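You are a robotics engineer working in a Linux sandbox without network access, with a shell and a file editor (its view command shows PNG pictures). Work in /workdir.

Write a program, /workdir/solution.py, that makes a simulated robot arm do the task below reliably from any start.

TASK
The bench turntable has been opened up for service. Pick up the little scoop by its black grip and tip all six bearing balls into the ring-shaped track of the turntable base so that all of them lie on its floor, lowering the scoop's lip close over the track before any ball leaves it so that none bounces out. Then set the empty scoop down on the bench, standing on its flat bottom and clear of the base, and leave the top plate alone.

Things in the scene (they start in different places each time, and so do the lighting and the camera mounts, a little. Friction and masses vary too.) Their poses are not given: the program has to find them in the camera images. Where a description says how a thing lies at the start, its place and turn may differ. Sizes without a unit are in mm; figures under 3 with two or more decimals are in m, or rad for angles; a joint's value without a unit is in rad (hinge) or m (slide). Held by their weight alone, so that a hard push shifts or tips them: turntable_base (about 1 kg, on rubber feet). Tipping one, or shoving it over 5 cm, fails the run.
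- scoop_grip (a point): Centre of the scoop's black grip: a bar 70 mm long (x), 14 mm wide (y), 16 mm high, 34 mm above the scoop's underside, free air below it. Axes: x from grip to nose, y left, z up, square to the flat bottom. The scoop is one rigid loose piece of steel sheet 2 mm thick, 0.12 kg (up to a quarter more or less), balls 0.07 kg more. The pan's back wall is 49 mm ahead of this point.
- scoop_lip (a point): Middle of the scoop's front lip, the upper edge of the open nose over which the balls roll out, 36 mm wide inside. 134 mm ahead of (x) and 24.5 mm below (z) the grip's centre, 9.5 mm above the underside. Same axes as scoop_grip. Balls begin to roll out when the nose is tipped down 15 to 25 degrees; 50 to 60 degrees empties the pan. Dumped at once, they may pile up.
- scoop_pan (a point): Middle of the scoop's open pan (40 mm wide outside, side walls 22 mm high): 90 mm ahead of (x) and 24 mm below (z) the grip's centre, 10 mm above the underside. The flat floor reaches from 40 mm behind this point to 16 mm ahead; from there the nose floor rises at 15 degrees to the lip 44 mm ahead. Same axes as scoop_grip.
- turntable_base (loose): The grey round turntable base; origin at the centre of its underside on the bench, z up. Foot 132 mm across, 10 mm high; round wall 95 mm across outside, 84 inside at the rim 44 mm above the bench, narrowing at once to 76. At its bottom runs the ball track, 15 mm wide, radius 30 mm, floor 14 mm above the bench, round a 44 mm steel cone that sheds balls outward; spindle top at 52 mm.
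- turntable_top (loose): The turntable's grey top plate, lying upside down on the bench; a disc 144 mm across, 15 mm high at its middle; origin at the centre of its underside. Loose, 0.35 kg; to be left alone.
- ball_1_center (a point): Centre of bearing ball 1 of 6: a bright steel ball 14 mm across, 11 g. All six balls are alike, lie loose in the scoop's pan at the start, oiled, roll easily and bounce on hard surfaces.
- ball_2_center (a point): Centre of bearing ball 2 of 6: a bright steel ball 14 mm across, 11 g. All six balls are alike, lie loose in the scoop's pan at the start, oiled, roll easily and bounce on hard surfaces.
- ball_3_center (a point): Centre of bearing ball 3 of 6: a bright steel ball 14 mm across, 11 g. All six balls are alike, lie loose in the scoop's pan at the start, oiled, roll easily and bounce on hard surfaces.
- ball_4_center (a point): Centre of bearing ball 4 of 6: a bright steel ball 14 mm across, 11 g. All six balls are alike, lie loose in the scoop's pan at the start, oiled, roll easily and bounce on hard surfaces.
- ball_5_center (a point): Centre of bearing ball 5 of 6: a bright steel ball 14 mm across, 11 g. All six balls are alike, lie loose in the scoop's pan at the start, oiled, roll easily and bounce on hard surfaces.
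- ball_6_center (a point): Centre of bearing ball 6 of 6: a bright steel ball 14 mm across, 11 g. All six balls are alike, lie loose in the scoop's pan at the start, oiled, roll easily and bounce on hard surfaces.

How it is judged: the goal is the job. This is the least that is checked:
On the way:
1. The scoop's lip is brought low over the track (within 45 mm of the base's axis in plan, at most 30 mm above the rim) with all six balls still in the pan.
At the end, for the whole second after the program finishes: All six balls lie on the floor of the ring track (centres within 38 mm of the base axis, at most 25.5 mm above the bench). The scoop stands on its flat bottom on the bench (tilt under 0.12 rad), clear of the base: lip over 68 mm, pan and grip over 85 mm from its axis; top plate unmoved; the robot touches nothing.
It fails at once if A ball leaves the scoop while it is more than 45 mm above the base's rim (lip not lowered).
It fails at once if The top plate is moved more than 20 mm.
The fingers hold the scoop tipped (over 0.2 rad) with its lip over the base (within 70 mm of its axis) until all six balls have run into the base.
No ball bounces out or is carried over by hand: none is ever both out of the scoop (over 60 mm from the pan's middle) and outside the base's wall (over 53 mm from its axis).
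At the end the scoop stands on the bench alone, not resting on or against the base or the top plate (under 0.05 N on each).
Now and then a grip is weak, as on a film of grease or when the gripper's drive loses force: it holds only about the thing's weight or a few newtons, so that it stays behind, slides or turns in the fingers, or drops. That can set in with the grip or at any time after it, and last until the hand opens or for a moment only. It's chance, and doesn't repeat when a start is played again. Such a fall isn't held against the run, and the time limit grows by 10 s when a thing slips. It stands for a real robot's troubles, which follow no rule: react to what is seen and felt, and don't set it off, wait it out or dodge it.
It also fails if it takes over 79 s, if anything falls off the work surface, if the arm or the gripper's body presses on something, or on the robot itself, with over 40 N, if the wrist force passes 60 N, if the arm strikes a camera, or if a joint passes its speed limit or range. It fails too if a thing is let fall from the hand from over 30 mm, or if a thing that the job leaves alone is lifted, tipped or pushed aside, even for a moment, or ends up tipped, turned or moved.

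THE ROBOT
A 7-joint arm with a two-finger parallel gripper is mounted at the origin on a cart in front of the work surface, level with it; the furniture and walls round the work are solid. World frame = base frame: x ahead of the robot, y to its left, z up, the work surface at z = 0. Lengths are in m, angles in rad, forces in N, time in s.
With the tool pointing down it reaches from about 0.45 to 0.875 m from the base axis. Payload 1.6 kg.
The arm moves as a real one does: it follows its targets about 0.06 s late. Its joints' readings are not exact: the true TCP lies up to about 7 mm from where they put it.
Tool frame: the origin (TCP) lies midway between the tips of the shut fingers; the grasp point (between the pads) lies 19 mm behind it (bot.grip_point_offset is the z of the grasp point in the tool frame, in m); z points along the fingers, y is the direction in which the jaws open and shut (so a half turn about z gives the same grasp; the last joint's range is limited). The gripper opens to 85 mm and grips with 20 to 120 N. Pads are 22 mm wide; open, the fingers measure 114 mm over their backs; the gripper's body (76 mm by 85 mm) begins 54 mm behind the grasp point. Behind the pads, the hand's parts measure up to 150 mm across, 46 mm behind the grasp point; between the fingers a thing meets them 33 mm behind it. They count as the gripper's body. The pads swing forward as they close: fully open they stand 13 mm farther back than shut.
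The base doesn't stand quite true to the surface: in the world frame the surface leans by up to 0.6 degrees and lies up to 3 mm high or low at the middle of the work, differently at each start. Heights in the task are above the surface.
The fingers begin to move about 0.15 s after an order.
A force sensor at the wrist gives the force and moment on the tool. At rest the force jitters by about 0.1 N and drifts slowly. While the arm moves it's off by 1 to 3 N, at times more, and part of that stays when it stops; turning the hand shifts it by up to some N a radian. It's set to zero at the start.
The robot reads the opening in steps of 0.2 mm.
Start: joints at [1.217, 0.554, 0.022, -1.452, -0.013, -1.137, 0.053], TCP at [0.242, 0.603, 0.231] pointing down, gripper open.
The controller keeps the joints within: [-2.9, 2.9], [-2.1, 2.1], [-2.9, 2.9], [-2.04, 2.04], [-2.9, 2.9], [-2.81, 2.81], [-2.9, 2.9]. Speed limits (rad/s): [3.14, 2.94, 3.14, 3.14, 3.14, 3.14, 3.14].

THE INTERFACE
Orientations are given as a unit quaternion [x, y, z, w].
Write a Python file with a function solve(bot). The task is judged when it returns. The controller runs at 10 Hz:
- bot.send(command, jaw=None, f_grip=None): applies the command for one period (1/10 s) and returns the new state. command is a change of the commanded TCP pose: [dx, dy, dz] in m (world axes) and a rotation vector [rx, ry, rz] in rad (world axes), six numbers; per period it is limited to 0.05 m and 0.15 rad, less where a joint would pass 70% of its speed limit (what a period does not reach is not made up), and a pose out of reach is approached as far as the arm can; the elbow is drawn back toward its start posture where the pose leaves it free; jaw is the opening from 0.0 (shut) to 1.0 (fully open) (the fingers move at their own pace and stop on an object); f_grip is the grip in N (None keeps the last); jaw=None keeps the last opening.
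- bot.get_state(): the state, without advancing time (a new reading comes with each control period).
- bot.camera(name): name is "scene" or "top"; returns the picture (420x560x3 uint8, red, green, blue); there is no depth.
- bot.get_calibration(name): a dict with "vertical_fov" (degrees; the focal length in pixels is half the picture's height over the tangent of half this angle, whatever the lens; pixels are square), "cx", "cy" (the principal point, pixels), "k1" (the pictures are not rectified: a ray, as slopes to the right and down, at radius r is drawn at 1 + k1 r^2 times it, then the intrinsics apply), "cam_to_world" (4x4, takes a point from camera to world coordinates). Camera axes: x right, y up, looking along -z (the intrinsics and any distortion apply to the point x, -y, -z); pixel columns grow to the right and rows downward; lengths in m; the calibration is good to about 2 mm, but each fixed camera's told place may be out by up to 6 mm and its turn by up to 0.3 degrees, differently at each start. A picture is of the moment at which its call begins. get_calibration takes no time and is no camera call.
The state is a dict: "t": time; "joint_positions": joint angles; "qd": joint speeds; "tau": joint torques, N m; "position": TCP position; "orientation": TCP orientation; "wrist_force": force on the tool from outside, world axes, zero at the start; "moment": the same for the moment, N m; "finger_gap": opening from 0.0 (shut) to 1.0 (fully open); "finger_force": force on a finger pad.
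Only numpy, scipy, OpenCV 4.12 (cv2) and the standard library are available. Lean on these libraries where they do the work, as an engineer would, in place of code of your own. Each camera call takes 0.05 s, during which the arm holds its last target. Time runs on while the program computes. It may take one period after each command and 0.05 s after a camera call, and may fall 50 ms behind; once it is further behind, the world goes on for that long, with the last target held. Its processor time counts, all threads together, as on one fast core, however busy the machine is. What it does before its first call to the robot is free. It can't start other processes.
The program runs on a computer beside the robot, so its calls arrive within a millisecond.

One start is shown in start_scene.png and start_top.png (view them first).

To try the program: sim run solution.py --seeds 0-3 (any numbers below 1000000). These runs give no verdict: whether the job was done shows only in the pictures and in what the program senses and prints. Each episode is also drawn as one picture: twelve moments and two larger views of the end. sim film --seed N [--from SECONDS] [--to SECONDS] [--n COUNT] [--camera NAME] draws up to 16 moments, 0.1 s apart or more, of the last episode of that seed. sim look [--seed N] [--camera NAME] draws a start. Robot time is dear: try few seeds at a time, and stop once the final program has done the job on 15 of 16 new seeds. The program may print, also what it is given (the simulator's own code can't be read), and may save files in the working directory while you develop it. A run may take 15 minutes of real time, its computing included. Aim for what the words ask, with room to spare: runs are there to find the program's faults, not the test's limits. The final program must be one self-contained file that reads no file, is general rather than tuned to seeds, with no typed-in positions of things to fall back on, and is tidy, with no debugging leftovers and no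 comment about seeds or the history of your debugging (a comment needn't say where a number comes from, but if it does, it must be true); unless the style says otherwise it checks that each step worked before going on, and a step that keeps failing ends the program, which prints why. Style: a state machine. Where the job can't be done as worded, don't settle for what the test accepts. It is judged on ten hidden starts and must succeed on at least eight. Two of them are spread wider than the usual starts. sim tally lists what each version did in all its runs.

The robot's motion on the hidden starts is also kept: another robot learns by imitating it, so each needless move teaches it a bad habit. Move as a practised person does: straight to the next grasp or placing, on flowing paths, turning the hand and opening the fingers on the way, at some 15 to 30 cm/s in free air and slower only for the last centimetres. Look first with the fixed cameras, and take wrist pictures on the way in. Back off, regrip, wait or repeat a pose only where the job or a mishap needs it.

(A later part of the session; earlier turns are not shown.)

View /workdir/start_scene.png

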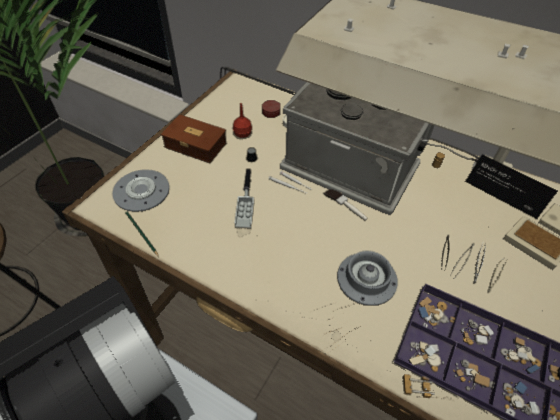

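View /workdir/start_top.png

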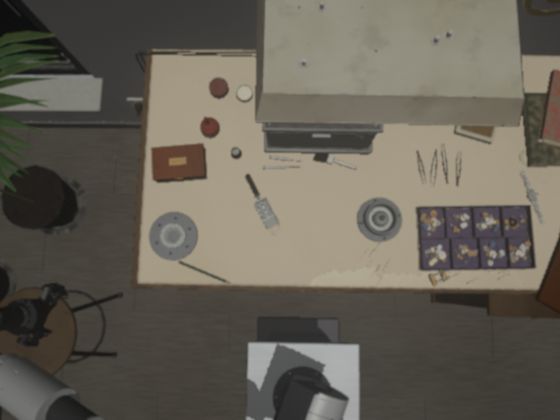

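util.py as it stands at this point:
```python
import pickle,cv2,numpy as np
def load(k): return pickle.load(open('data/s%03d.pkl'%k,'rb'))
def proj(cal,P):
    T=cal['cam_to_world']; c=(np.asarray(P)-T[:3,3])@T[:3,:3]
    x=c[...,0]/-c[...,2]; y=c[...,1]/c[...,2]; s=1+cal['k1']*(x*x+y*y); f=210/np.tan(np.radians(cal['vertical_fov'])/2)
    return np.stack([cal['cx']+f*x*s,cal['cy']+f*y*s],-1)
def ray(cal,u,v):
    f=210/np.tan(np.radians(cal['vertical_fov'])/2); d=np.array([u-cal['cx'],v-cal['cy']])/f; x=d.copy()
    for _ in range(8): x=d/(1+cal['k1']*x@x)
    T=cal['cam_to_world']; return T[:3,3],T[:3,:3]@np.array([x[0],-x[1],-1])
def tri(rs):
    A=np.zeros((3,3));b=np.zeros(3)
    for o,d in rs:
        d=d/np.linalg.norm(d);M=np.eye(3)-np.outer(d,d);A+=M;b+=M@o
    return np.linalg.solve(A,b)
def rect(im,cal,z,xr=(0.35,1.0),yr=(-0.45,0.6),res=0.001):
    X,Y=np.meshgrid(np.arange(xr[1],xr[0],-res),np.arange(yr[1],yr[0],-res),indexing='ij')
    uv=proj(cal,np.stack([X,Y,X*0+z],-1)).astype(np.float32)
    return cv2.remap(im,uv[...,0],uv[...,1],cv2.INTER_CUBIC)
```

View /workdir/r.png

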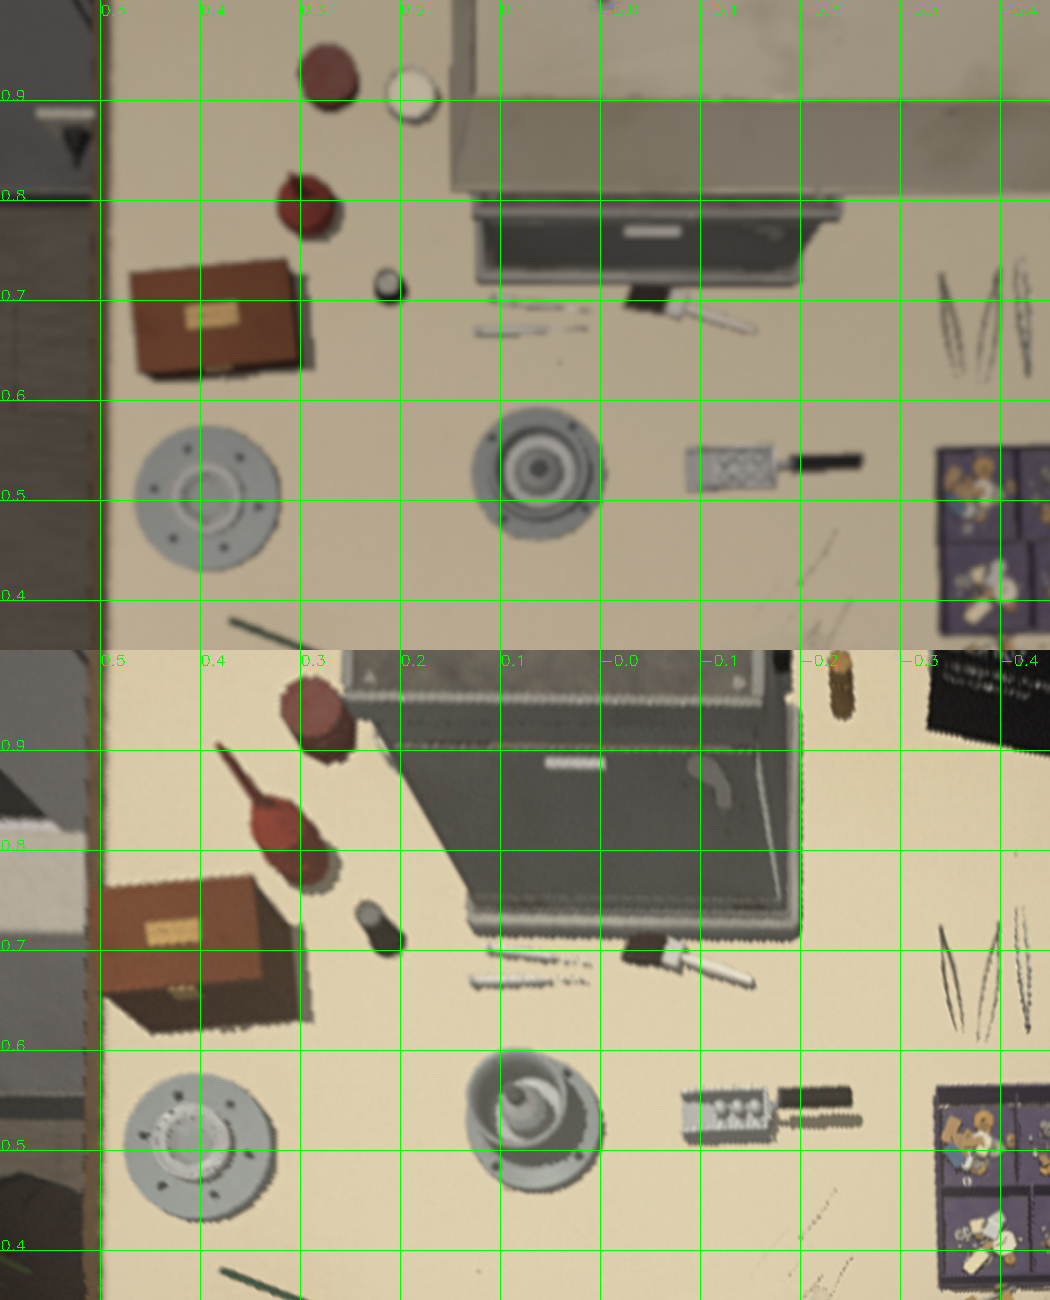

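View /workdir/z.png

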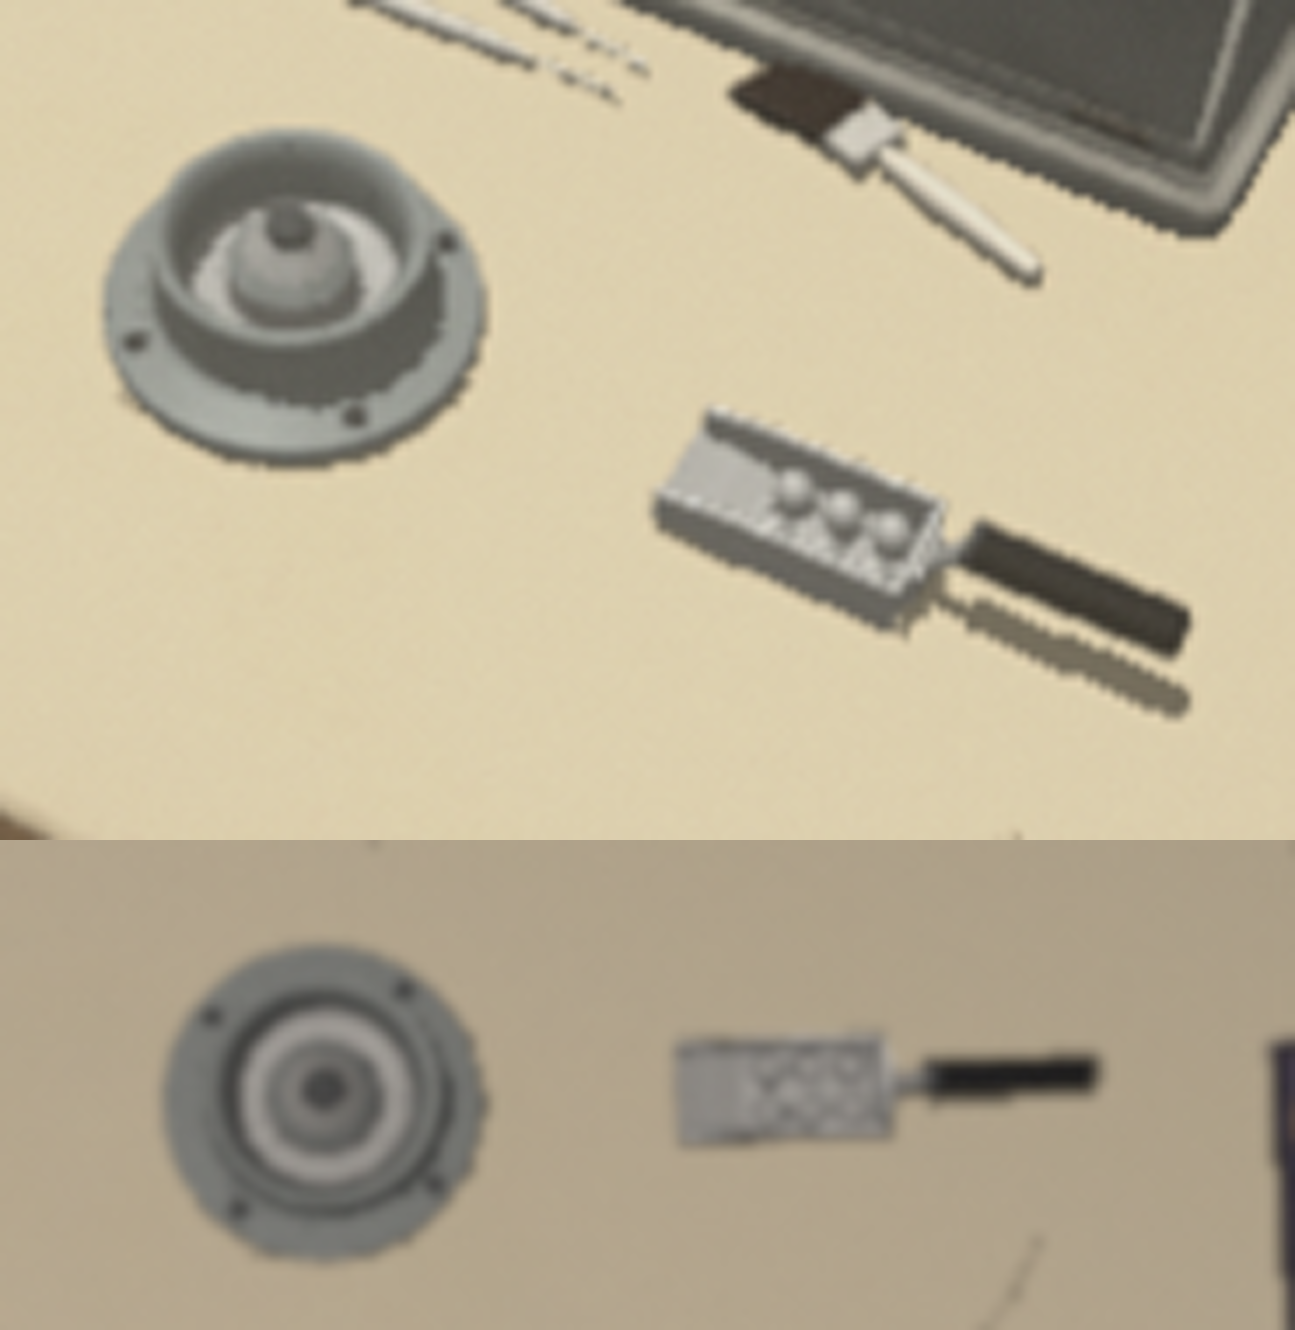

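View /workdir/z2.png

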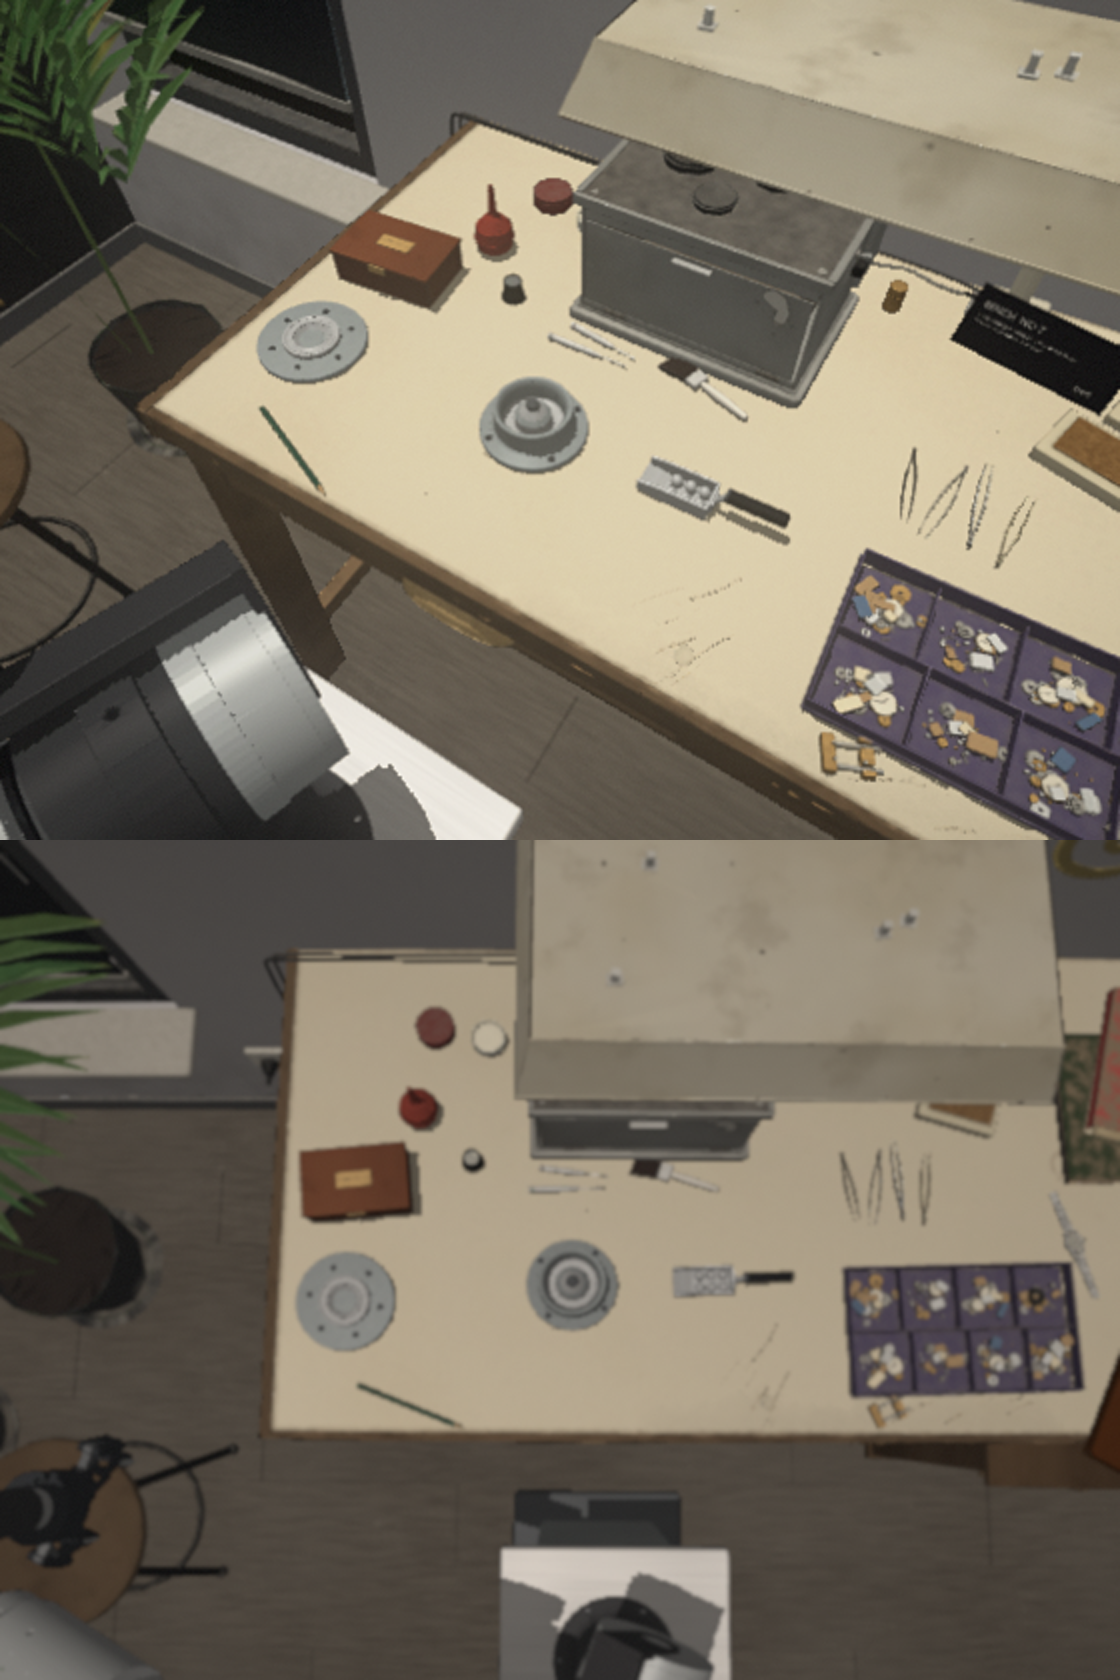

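```bash
cd /workdir; python3 - <<'E'
from util import *
d=load(0)
for a,b in (((280,57),(258,128)),((298,20),(265,100)),((287,96),(265,134))):
    print(tri([ray(d['scene_cal'],*a),ray(d['top_cal'],*b)]))
rows=[]
for k in (1,6,11,20,23):
    d=load(k);o=[]
    for n in ('top','scene'):
        r=rect(d[n][0].astype(np.float32),d[n+'_cal'],0,(0.36,0.76),(-0.38,0.5),0.002)
        b=np.median(r.reshape(-1,3),0); q=r/b
        c=(q[...,2]-0.5*(q[...,0]+q[...,1]))
        print(k,n,b)
        o+= [r[...,::-1],np.repeat((128+c*600)[...,None],3,2)]
    rows.append(np.hstack(o))
cv2.imwrite('c.png',np.vstack(rows).clip(0,255).astype(np.uint8))
E
```

View /workdir/c.png

```text
[0.70533334 0.12806445 0.30937921]
[0.7466969  0.10887979 0.37722077]
[0.72537415 0.11876415 0.19893157]
1 top [177.00708 159.33096 130.04933]
1 scene [224.01117 206.07684 163.25322]
6 top [155.50739 156.      140.09146]
6 scene [224.43579 221.86987 189.94571]
11 top [169.71964 155.55885 133.20497]
11 scene [198.92169 182.20139 151.65201]
20 top [153.99059  141.92413  120.919014]
20 scene [207.97855 193.7341  160.9119 ]
23 top [159.      142.18661 117.01501]
23 scene [227.9786  211.5789  169.84563]
```

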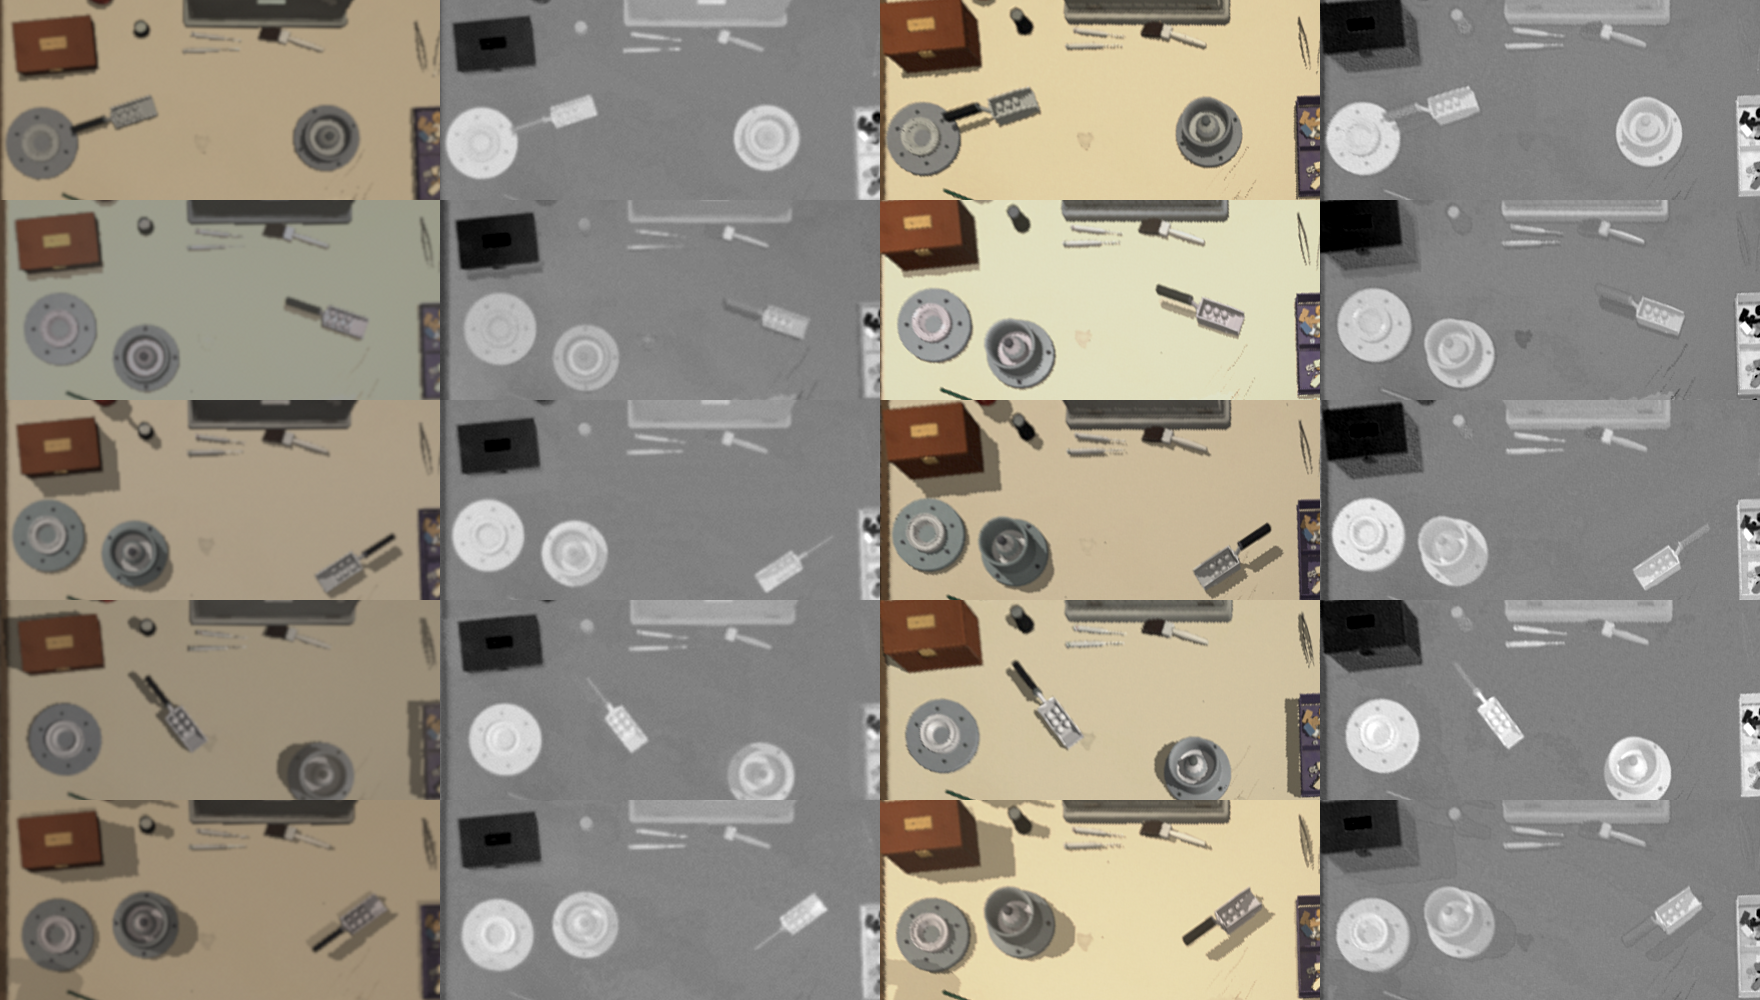

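```bash
cd /workdir; cat > percep.py <<'E'
import cv2
import numpy as np
from scipy.ndimage import map_coordinates
from scipy.spatial.transform import Rotation as Rot

cv2.setNumThreads(1)

def box(xs, ys, zs):
    return np.array([(x, y, z) for x in xs for y in ys for z in zs])

def ring(radius, z, n=48):
    a = np.linspace(0, 2 * np.pi, n, endpoint=False)
    return np.c_[radius * np.cos(a), radius * np.sin(a), np.full(n, z)]

GRIP_HEIGHT = 0.034
GRIP = box((-0.035, 0.035), (-0.007, 0.007), (-0.008, 0.008))
PAN = np.array([(x, y, z) for y in (-0.02, 0.02) for x, z in
                ((0.048, -0.034), (0.106, -0.034), (0.134, -0.0265), (0.134, -0.012), (0.048, -0.012))])
BASE = np.vstack([ring(0.066, 0.002), ring(0.066, 0.010), ring(0.0475, 0.044)])
PLATE = np.vstack([ring(0.072, 0.0), ring(0.072, 0.006)])

CELL = 0.003
MAP_X = np.arange(0.25, 0.90, CELL)
MAP_Y = np.arange(-0.60, 0.60, CELL)

class Camera:
    def __init__(self, cal):
        self.axes = np.array(cal["cam_to_world"])[:3, :3]
        self.place = np.array(cal["cam_to_world"])[:3, 3]
        self.centre = np.array([cal["cx"], cal["cy"]])
        self.focal = 210 / np.tan(np.radians(cal["vertical_fov"]) / 2)
        self.k1 = cal["k1"]
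        self.bench_colour = None

    def project(self, points):
        local = (points - self.place) @ self.axes
        slope = local[..., :2] / local[..., 2:] * (-1, 1)
        return self.centre + self.focal * slope * (1 + self.k1 * (slope ** 2).sum(-1, keepdims=True))

    def plan_view(self, image, z):
        grid = np.stack(np.broadcast_arrays(MAP_X[:, None], MAP_Y[None], z), -1)
        return cv2.remap(image, self.project(grid).astype(np.float32), None, cv2.INTER_LINEAR)

    def see(self, picture):
        picture = picture.astype(np.float32)
        if self.bench_colour is None:
            near = self.plan_view(picture, 0.0)[(MAP_X > .4) & (MAP_X < .7)][:, abs(MAP_Y) < 0.3]
            self.bench_colour = np.median(near.reshape(-1, 3), axis=0)
        rel = picture / self.bench_colour
        self.light = rel.mean(-1)
        self.steel = rel[..., 2] - rel[..., :2].mean(-1)
        self.dark = np.clip((0.6 - self.light) / 0.3, 0, 1)

def outline(cam, points, spacing=2.0):
    """Points of a convex body's outline: as weights on its corners, with outward normals"""
    px = cam.project(points)
    hull = cv2.convexHull(px.astype(np.float32), returnPoints=False)[:, 0]
    nxt = np.roll(hull, -1)
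    edge = px[nxt] - px[hull]
    length = np.linalg.norm(edge, axis=1)
    along = np.arange(spacing / 2, length.sum(), spacing)
    ends = np.cumsum(length)
    k = np.searchsorted(ends, along)
    share = (1 - (ends[k] - along) / length[k])[:, None]
    normal = edge[k][:, ::-1] * (1, -1) / length[k, None]
    return points[hull[k]] * (1 - share) + points[nxt[k]] * share, normal

def edge_offsets(image, px, normal, reach):
    steps = np.arange(-reach - 1, reach + 1.01, 0.25)
    at = (px[:, None] + steps[:, None] * normal[:, None]).astype(np.float32)
    profile = cv2.remap(image, at, None, cv2.INTER_LINEAR)
    drop = profile[:, :-8] - profile[:, 8:]
    best = drop.argmax(1)
    strength = drop.max(1)
    weight = np.clip(drop - 0.6 * strength[:, None], 0, None) * (abs(np.arange(drop.shape[1]) - best[:, None]) <= 6) + 1e-9
    return (weight * steps[4:-4]).sum(1) / weight.sum(1), strength

def moved(pose, step):
    R, p = pose
    return Rot.from_rotvec(step[3:]).as_matrix() @ R, p + step[:3]

def fit_outline(cams, parts, pose, freedom, reaches=(4, 3, 2, 1.5, 1.5)):
    """freedom: 6 x n matrix, columns one prior sigma"""
    total = np.zeros(freedom.shape[1])
    for reach in reaches:
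        R, p = pose
        rows, misses, seen = [], [], []
        for cam in cams:
            for corners, channel, least in parts:
                pts, normal = outline(cam, corners @ R.T + p)
                px = cam.project(pts)
                miss, strength = edge_offsets(getattr(cam, channel), px, normal, reach)
                motion = freedom[:3].T[:, None] + np.cross(freedom[3:].T[:, None], pts - p)
                rows.append((((cam.project(pts + 0.01 * motion) - px) * normal).sum(-1) / 0.01).T)
                misses.append(miss)
                seen.append(strength > least)
        J, miss, seen = np.vstack(rows), np.concatenate(misses), np.concatenate(seen)
        step = np.zeros_like(total)
        for _ in range(4):
            w = seen / (1 + ((miss - J @ step) / (0.3 * reach)) ** 2) ** 2
            step = np.linalg.solve(J.T * w @ J + np.eye(len(total)), J.T * w @ miss - total)
        total += step
        pose = moved(pose, freedom @ step)
    return pose, np.mean(seen & (abs(miss - J @ step) < 0.8))

def level_pose(x, y, z, yaw=0.0):
    return Rot.from_rotvec([0, 0, yaw]).as_matrix(), np.array([x, y, z])

def contrast(image, inside, around):
    return cv2.filter2D(image, -1, (inside / inside.sum() - around / around.sum()).astype(np.float32))

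def peak(score):
    i, j = np.unravel_index(score.argmax(), score.shape)
    return score[i, j], MAP_X[i], MAP_Y[j]

SLIDE = np.diag([0.02, 0.02, 0, 0, 0, 0])[:, :2]
SLIDE_TURN = np.diag([0.02, 0.02, 0, 0, 0, 0.2])[:, [0, 1, 5]]
STEEL = 0.025
BASE_PARTS = [(BASE, "steel", STEEL)]
PLATE_PARTS = [(PLATE, "steel", STEEL)]
SCOOP_PARTS = [(PAN, "steel", STEEL), (GRIP, "dark", 0.3)]

def find_discs(top):
    steel = np.clip(top.plan_view(top.steel, 0.008) / 0.06, 0, 1)
    u = np.arange(-30, 31) * CELL
    r = np.hypot(u[:, None], u)
    score = contrast(steel, r < 0.064, (r > 0.075) & (r < 0.088))
    found = []
    for _ in range(3):
        s, x, y = peak(score)
        score[np.hypot(MAP_X[:, None] - x, MAP_Y - y) < 0.11] = 0
        found.append((s,level_pose(x, y, 0.0)))
    return found

def find_scoop(top):
    steel = np.clip(top.plan_view(top.steel, 0.015) / 0.06, 0, 1)
    dark = top.plan_view(top.dark, GRIP_HEIGHT)
    u = np.arange(-18, 19) * CELL
    best = []
    for yaw in np.radians(np.arange(0, 180, 7.5)):
        c, s = np.cos(yaw), np.sin(yaw)
        a, b = abs(c * u[:, None] + s * u), abs(c * u - s * u[:, None])
        pan = contrast(steel, (a < 0.042) & (b < 0.019), (a < 0.042) & (b > 0.024) & (b < 0.033))
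        grip = contrast(dark, (a < 0.033) & (b < 0.006), (a < 0.033) & (b > 0.012) & (b < 0.021))
        for side in (1, -1):
            shift = np.float32([[1, 0, -side * s * 0.091 / CELL], [0, 1, -side * c * 0.091 / CELL]])
            ahead = cv2.warpAffine(pan, shift, pan.shape[::-1])
            best.append(peak(np.clip(ahead, 0, None) * grip) + (yaw + (side < 0) * np.pi,))
    return max(best), max([b for b in best if np.hypot(b[1]-max(best)[1],b[2]-max(best)[2])>.04]+[(0,)])
E
cat > tp.py <<'E'
from util import load
from percep import *
import time
np.set_printoptions(precision=1,suppress=True,linewidth=200)
tiles=[]
for k in range(24):
    d=load(k);t=time.process_time()
    cams=[Camera(d[n+'_cal']) for n in ('top','scene')]
    for c,n in zip(cams,('top','scene')): c.see(d[n][0])
    ds=find_discs(cams[0]); sc,sec=find_scoop(cams[0])
    q=[[fit_outline(cams[:1],P,p,SLIDE) for P in (BASE_PARTS,PLATE_PARTS)] for s,p in ds]
    i=np.argmax([a[0][1] for a in q]); b=q[i][0][0]
    b2,qb=fit_outline(cams[1:],BASE_PARTS,b,SLIDE,(8,6,4,3,2,1.5))
    s1,q1=fit_outline(cams[:1],SCOOP_PARTS,level_pose(sc[1],sc[2],.034,sc[3]),SLIDE_TURN)
    s2,q2=fit_outline(cams[1:],SCOOP_PARTS,(s1[0],s1[1]+b2[1]-b[1]),SLIDE_TURN)
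    yaw=lambda s:np.degrees(np.arctan2(s[0][1,0],s[0][0,0]))
    print(k,'%.2f'%(time.process_time()-t),np.array([s for s,p in ds])*100,np.array([[x[1] for x in a] for a in q]).ravel()*100,'%.2f %.2f'%(sc[0],sec[0]),b[1][:2]*1e3,(b2[1]-b[1])[:2]*1e3,s1[1][:2]*1e3,(s2[1]-s1[1])[:2]*1e3,'%.1f %.1f'%(yaw(s1),yaw(s2)-yaw(s1)),np.array([qb,q1,q2])*100)
    if k in (1,6,11,20):
      for c,n,bb,ss in zip(cams,('top','scene'),(b,b2),(s1,s2)):
        im=cv2.resize(d[n][0][...,::-1],None,fx=5,fy=5,interpolation=cv2.INTER_CUBIC)
        for P,(R,p) in ((BASE,bb),(PAN,ss),(GRIP,ss)):
            for u in c.project(outline(c,P@R.T+p)[0]): cv2.circle(im,tuple(int(x) for x in u*5+2),1,(0,0,255),-1)
        for p in (bb[1],ss[1]+ss[0][:,0]*.05):
            u=(c.project(p)*5).astype(int); tiles.append(im[u[1]-200:u[1]+200,u[0]-220:u[0]+220])
cv2.imwrite('t.png',np.vstack([np.hstack(tiles[i*4:i*4+4]) for i in range(4)]))
E
OMP_NUM_THREADS=1 python3 tp.py
```

View /workdir/t.png

```text
0 0.48 [99.9 97.9 49. ] [100.   29.5  36.1 100.   22.2  25.3] 0.77 0.30 [525.9  62.3] [-2.3  1.9] [ 535.3 -219. ] [-2.5  0.7] 92.3 0.8 [100.   73.3  69. ]
1 0.49 [98.1 96.8 49.6] [87.5 28.2 43.1 94.9 23.6 25.6] 0.69 0.38 [ 485.5 -151.7] [ 7.5 -5.9] [507.2 318.8] [ 9.5 -6.2] -71.3 -2.1 [59.8 80.3 78.8]
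2 0.44 [99.7 96.9 49.5] [100.   28.9  37.1 100.   22.5  19.5] 0.62 0.36 [506.1 197.3] [-5.9  4.7] [ 510.5 -210.2] [-5.7  3.8] 69.3 2.1 [88.3 74.3 69.4]
3 0.51 [99.1 98.8 49. ] [ 39.4 100.   94.4  31.2  26.4  26.9] 0.68 0.28 [ 546.8 -115.7] [0.2 6.6] [472.5 148.7] [2.9 3.8] -24.4 -0.3 [58.8 71.6 67. ]
4 0.49 [92.6 88.1 52. ] [40.3 91.1 83.3 28.2 20.5 20.3] 0.70 0.26 [568.5 203.2] [3.8 3.7] [ 424.4 -130.8] [1.9 2.9] 80.7 -2.8 [78.4 72.4 55.6]
5 0.56 [92.9 89.  48. ] [38.6 84.2 63.4 29.9 23.9 19.5] 0.67 0.30 [450.5 -79.8] [ 4.2 -1.7] [495.   17.2] [4.6 2.1] 128.2 1.5 [57.1 75.7 70.8]
6 0.54 [89.7 88.2 51.9] [ 37.1 100.  100.   29.9  19.7  31.2] 0.45 0.20 [445.1 208.4] [5.6 8.8] [ 546.1 -100.7] [5.7 4.2] -109.0 -1.2 [97.5 71.6 74. ]
7 0.55 [97.  95.1 50.5] [ 87.5  29.5  36.1 100.   19.4  28.2] 0.77 0.31 [ 470.  -158.6] [-5.3  2.1] [525.1  39.8] [-5.6  3.6] 51.0 -2.5 [58.7 73.3 65. ]
8 0.45 [71.8 68.9 51.8] [67.1 27.3 39.4 66.2 32.4 18.2] 0.72 0.32 [543.3 152.3] [7.9 2.2] [ 397. -263.] [8.6 3.7] 61.8 0.0 [57.3 77.6 63.6]
9 0.46 [99.2 97.8 52.3] [87.3 29.9 41.4 97.4 25.  28.2] 0.79 0.42 [ 474.2 -163.6] [-6.7  3.5] [543.9 149.6] [-8.   1.8] -141.8 -1.0 [64.1 85.1 79.3]
10 0.45 [98.8 97.3 49.8] [100.   29.9  38.  100.   26.8  26. ] 0.70 0.29 [442.6  89.2] [6.5 4.5] [ 489.9 -255.8] [4.  2.6] 155.6 0.1 [98.8 74.3 76.5]
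11 0.52 [97.3 96.1 48. ] [97.3 30.4 40.3 91.  26.  31.6] 0.54 0.46 [452.5 230.4] [ 0.2 -0.6] [ 530.3 -480.9] [-1.9 -3.9] -91.4 5.0 [78.2 53.2 31.8]
12 0.58 [99.1 97.7 46.7] [ 98.6  31.2  41.4 100.   23.9  16.9] 0.60 0.29 [ 463.9 -209.8] [ 4.8 -5.8] [580.2  26.6] [  4.5 -10.1] 93.9 1.6 [68.4 63.5 42. ]
13 0.59 [97.4 96.3 48.3] [ 40.8 100.  100.   30.4  24.7  19. ] 0.39 0.26 [ 425.9 -186.7] [-2.8 -0.9] [565.    8.1] [-5.1 -1.1] 136.9 -0.9 [87.6 73.  64.1]
14 0.50 [99.  98.  49.2] [ 40.3 100.  100.   29.1  27.4  27.8] 0.71 0.37 [ 428.1 -207.3] [ 2.9 -0.8] [425.1 162.2] [ 5.2 -2. ] -13.2 1.0 [77.8 76.3 64.4]
15 0.46 [96.8 85.2 40.1] [37.5 92.3 94.4 30.8 24.3 26.2] 0.41 0.30 [471.6 234.1] [ 3.7 -4.7] [512.6 -78.7] [-2.3 -9.1] -120.5 -0.7 [61.5 72.7 57.7]
16 0.45 [98.2 95.6 50.4] [ 32.9  94.7 100.   31.6  23.9  16.9] 0.74 0.35 [ 491.7 -176.1] [ 7.8 10.8] [505.  176.4] [10.9  9.2] -65.2 -2.4 [68.5 86.3 73.6]
17 0.44 [97.1 94.8 50.8] [100.   31.6  36.1 100.   37.   13.9] 0.56 0.29 [460.7 125.2] [8.8 3.3] [ 524.8 -191.8] [11.   1.4] 106.3 1.4 [95.1 72.4 71.3]
18 0.45 [98.8 98.6 50. ] [69.  28.6 41.4 97.4 19.4 25.6] 0.82 0.30 [ 461.6 -193.5] [ 0.9 -6.1] [514.5 180.3] [ 1.2 -1.9] 171.3 2.5 [62.8 82.4 73.3]
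19 0.48 [97.2 96.4 48.1] [41.4 94.7 81.4 28.9 19.4 23.1] 0.38 0.28 [570.4 -21.9] [-9.8 -4.7] [492.6 156.2] [-12.3  -1.5] 81.1 -2.0 [59.3 70.3 63.4]
20 0.45 [98.3 94.1 47.1] [ 37.5 100.  100.   31.2  23.5  18.9] 0.62 0.41 [ 409.3 -139.5] [3.5 4. ] [571.2 185.4] [4.7 1.7] -141.5 -0.9 [98.9 58.1 64.9]
21 0.48 [96.  95.1 48.2] [100.   29.9  41.4 100.   23.9  28.6] 0.57 0.30 [440.7 189.4] [1.6 1.6] [479.1 -94.7] [ 2.7 -1.2] -39.6 -0.1 [96.2 71.6 65.3]
22 0.47 [97.4 85.  51.7] [88.6 28.9 38.6 98.7 28.2 26. ] 0.69 0.28 [ 529.5 -198.5] [-5.   4.5] [574.3  63.1] [-6.1  8. ] 83.0 0.7 [56.2 70.3 58.3]
23 0.58 [96.8 96.6 45.5] [ 39.4 100.  100.   31.2  22.9  26.3] 0.56 0.45 [510.2 208.9] [-0.5  6.3] [ 474.1 -148.5] [0.8 2.7] -52.4 0.7 [94.7 63.5 59.4]
Traceback (most recent call last):
  File "/workdir/tp.py", line 25, in <module>
    cv2.imwrite('t.png',np.vstack([np.hstack(tiles[i*4:i*4+4]) for i in range(4)]))
                        ~~~~~~~~~^^^^^^^^^^^^^^^^^^^^^^^^^^^^^^^^^^^^^^^^^^^^^^^^^
ValueError: all the input array dimensions except for the concatenation axis must match exactly, but along dimension 1, the array at index 0 has size 1760 and the array at index 2 has size 1652
```

```text
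The path /workdir/t.png does not exist. Please provide a valid path.
```

```bash
cd /workdir; sed -i 's/k in (1,6,11,20)/k in (1,6,12,22)/' tp.py; OMP_NUM_THREADS=1 python3 tp.py >/dev/null
```

View /workdir/t.png

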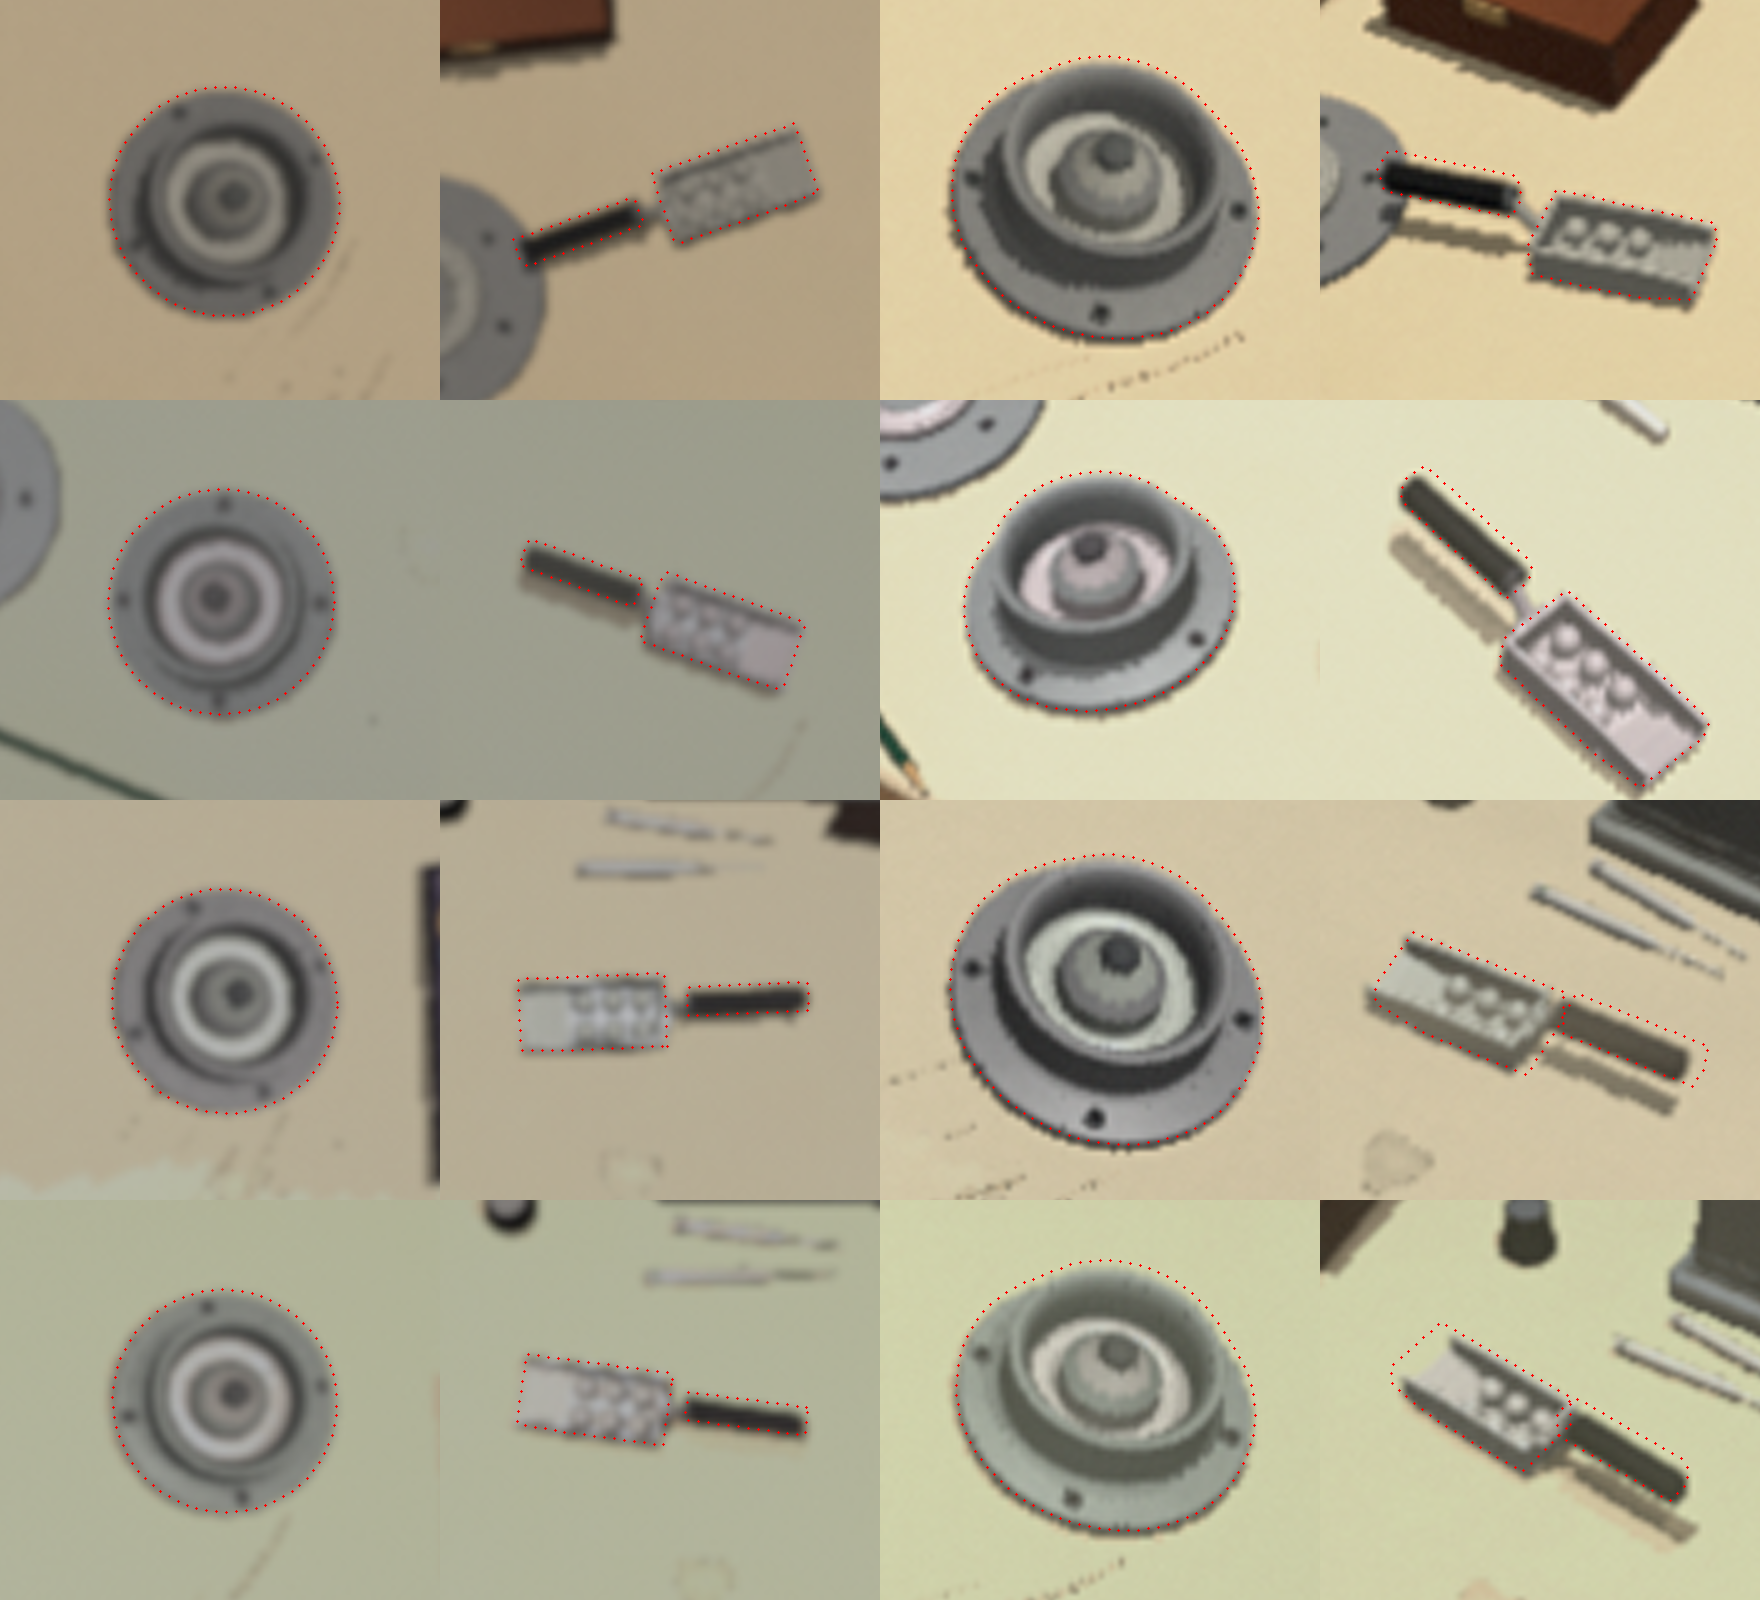

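```bash
cd /workdir; cat > kin_probe.py <<'E'
import numpy as np, pickle
from scipy.spatial.transform import Rotation as Rot
def solve(bot):
    s=bot.get_state(); p=s['position'].copy(); R=Rot.from_quat(s['orientation']); log=[(p.copy(),R.as_quat(),s)]
    down=Rot.from_euler('x',np.pi)
    for tp,yaw,tx,ty in [((.5,.3,.2),0,0,0),((.5,.15,.15),-1.2,0,0),((.5,0,.2),-1.2,.6,0),((.5,-.15,.2),0,-.9,0),((.55,.1,.2),1.2,0,-.5),((.45,0,.12),0,0,0),((.38,0,.12),0,0,0),((.5,0,.2),0,0,0)]:
        Rt=Rot.from_rotvec([tx,ty,0])*Rot.from_euler('z',yaw)*down
        dp=np.array(tp)-p; dr=(Rt*R.inv()).as_rotvec(); n=20
        u=np.linspace(0,1,n+1); u=np.diff(u*u*(3-2*u)); u=np.r_[u,0,0,0,0]
        for k in u:
            s=bot.send(np.r_[dp*k,dr*k]); p=p+dp*k; R=Rot.from_rotvec(dr*k)*R; log.append((p.copy(),R.as_quat(),s))
        print(np.round(s['position']-p,4),np.round((Rot.from_quat(s['orientation'])*R.inv()).as_rotvec(),3),np.round(s['joint_positions'],2),np.round(s['wrist_force'],2),np.round(s['moment'],3))
    pickle.dump(log,open('/workdir/data/kin.pkl','wb'))
E
sim run kin_probe.py --seeds 0
```

```text
seed 0: ran (20.5 s)
  peaks (forces smoothed over 0.04 s; joint_speed as a share of its limit): {'wrist_N': 0.76, 'joint_speed': 0.56}
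  printed:
    [0.0001 0.0006 0.0006] [ 0.    -0.001  0.   ] [ 0.74  0.52 -0.23 -1.63  0.13 -1.01  0.48] [ 0.84 -0.72 -0.29] [-0.043 -0.023 -0.007]
    [0.     0.0001 0.0003] [-0.001  0.    -0.   ] [ 0.61  0.53 -0.36 -1.8   0.24 -0.85  1.33] [ 0.41 -2.25 -0.11] [-0.085 -0.012 -0.015]
    [0.0004 0.0006 0.0005] [ 0.    -0.     0.001] [-0.24  0.47 -0.08 -1.79  0.66 -1.18  0.54] [ 0.3  -1.81 -0.7 ] [-0.44  -0.009 -0.025]
    [-0.0001 -0.0003  0.0007] [-0.    -0.001  0.001] [ 0.47  0.61 -0.37 -2.   -0.88 -0.95  0.82] [ 1.16 -1.25  0.1 ] [ 0.469 -0.024  0.017]
    [0.0005 0.0004 0.0011] [ 0.    -0.002  0.001] [ 0.74  0.39 -0.53 -2.04  0.2  -0.28 -1.09] [0.19 0.06 0.05] [-0.007  0.316  0.001]
    [ 0.     -0.0001  0.0004] [-0.    -0.001 -0.001] [ 0.57  0.61 -0.7  -1.94  0.55 -0.79 -0.44] [ 1.1  -0.81 -0.08] [-0.033 -0.038 -0.006]
    [0.0008 0.0002 0.001 ] [-0.    -0.002  0.001] [ 0.82  0.82 -1.13 -2.04  0.95 -0.95 -0.84] [ 1.11 -0.83  0.06] [-0.024 -0.026 -0.005]
    [0.0002 0.0001 0.0006] [ 0.    -0.001  0.   ] [ 0.64  0.66 -0.89 -1.72  0.58 -1.05 -0.45] [ 1.2  -1.11  0.03] [-0.038 -0.034 -0.021]
seed 0 drawn, picture: /workdir/pics/film_25_0.png
1 run
```

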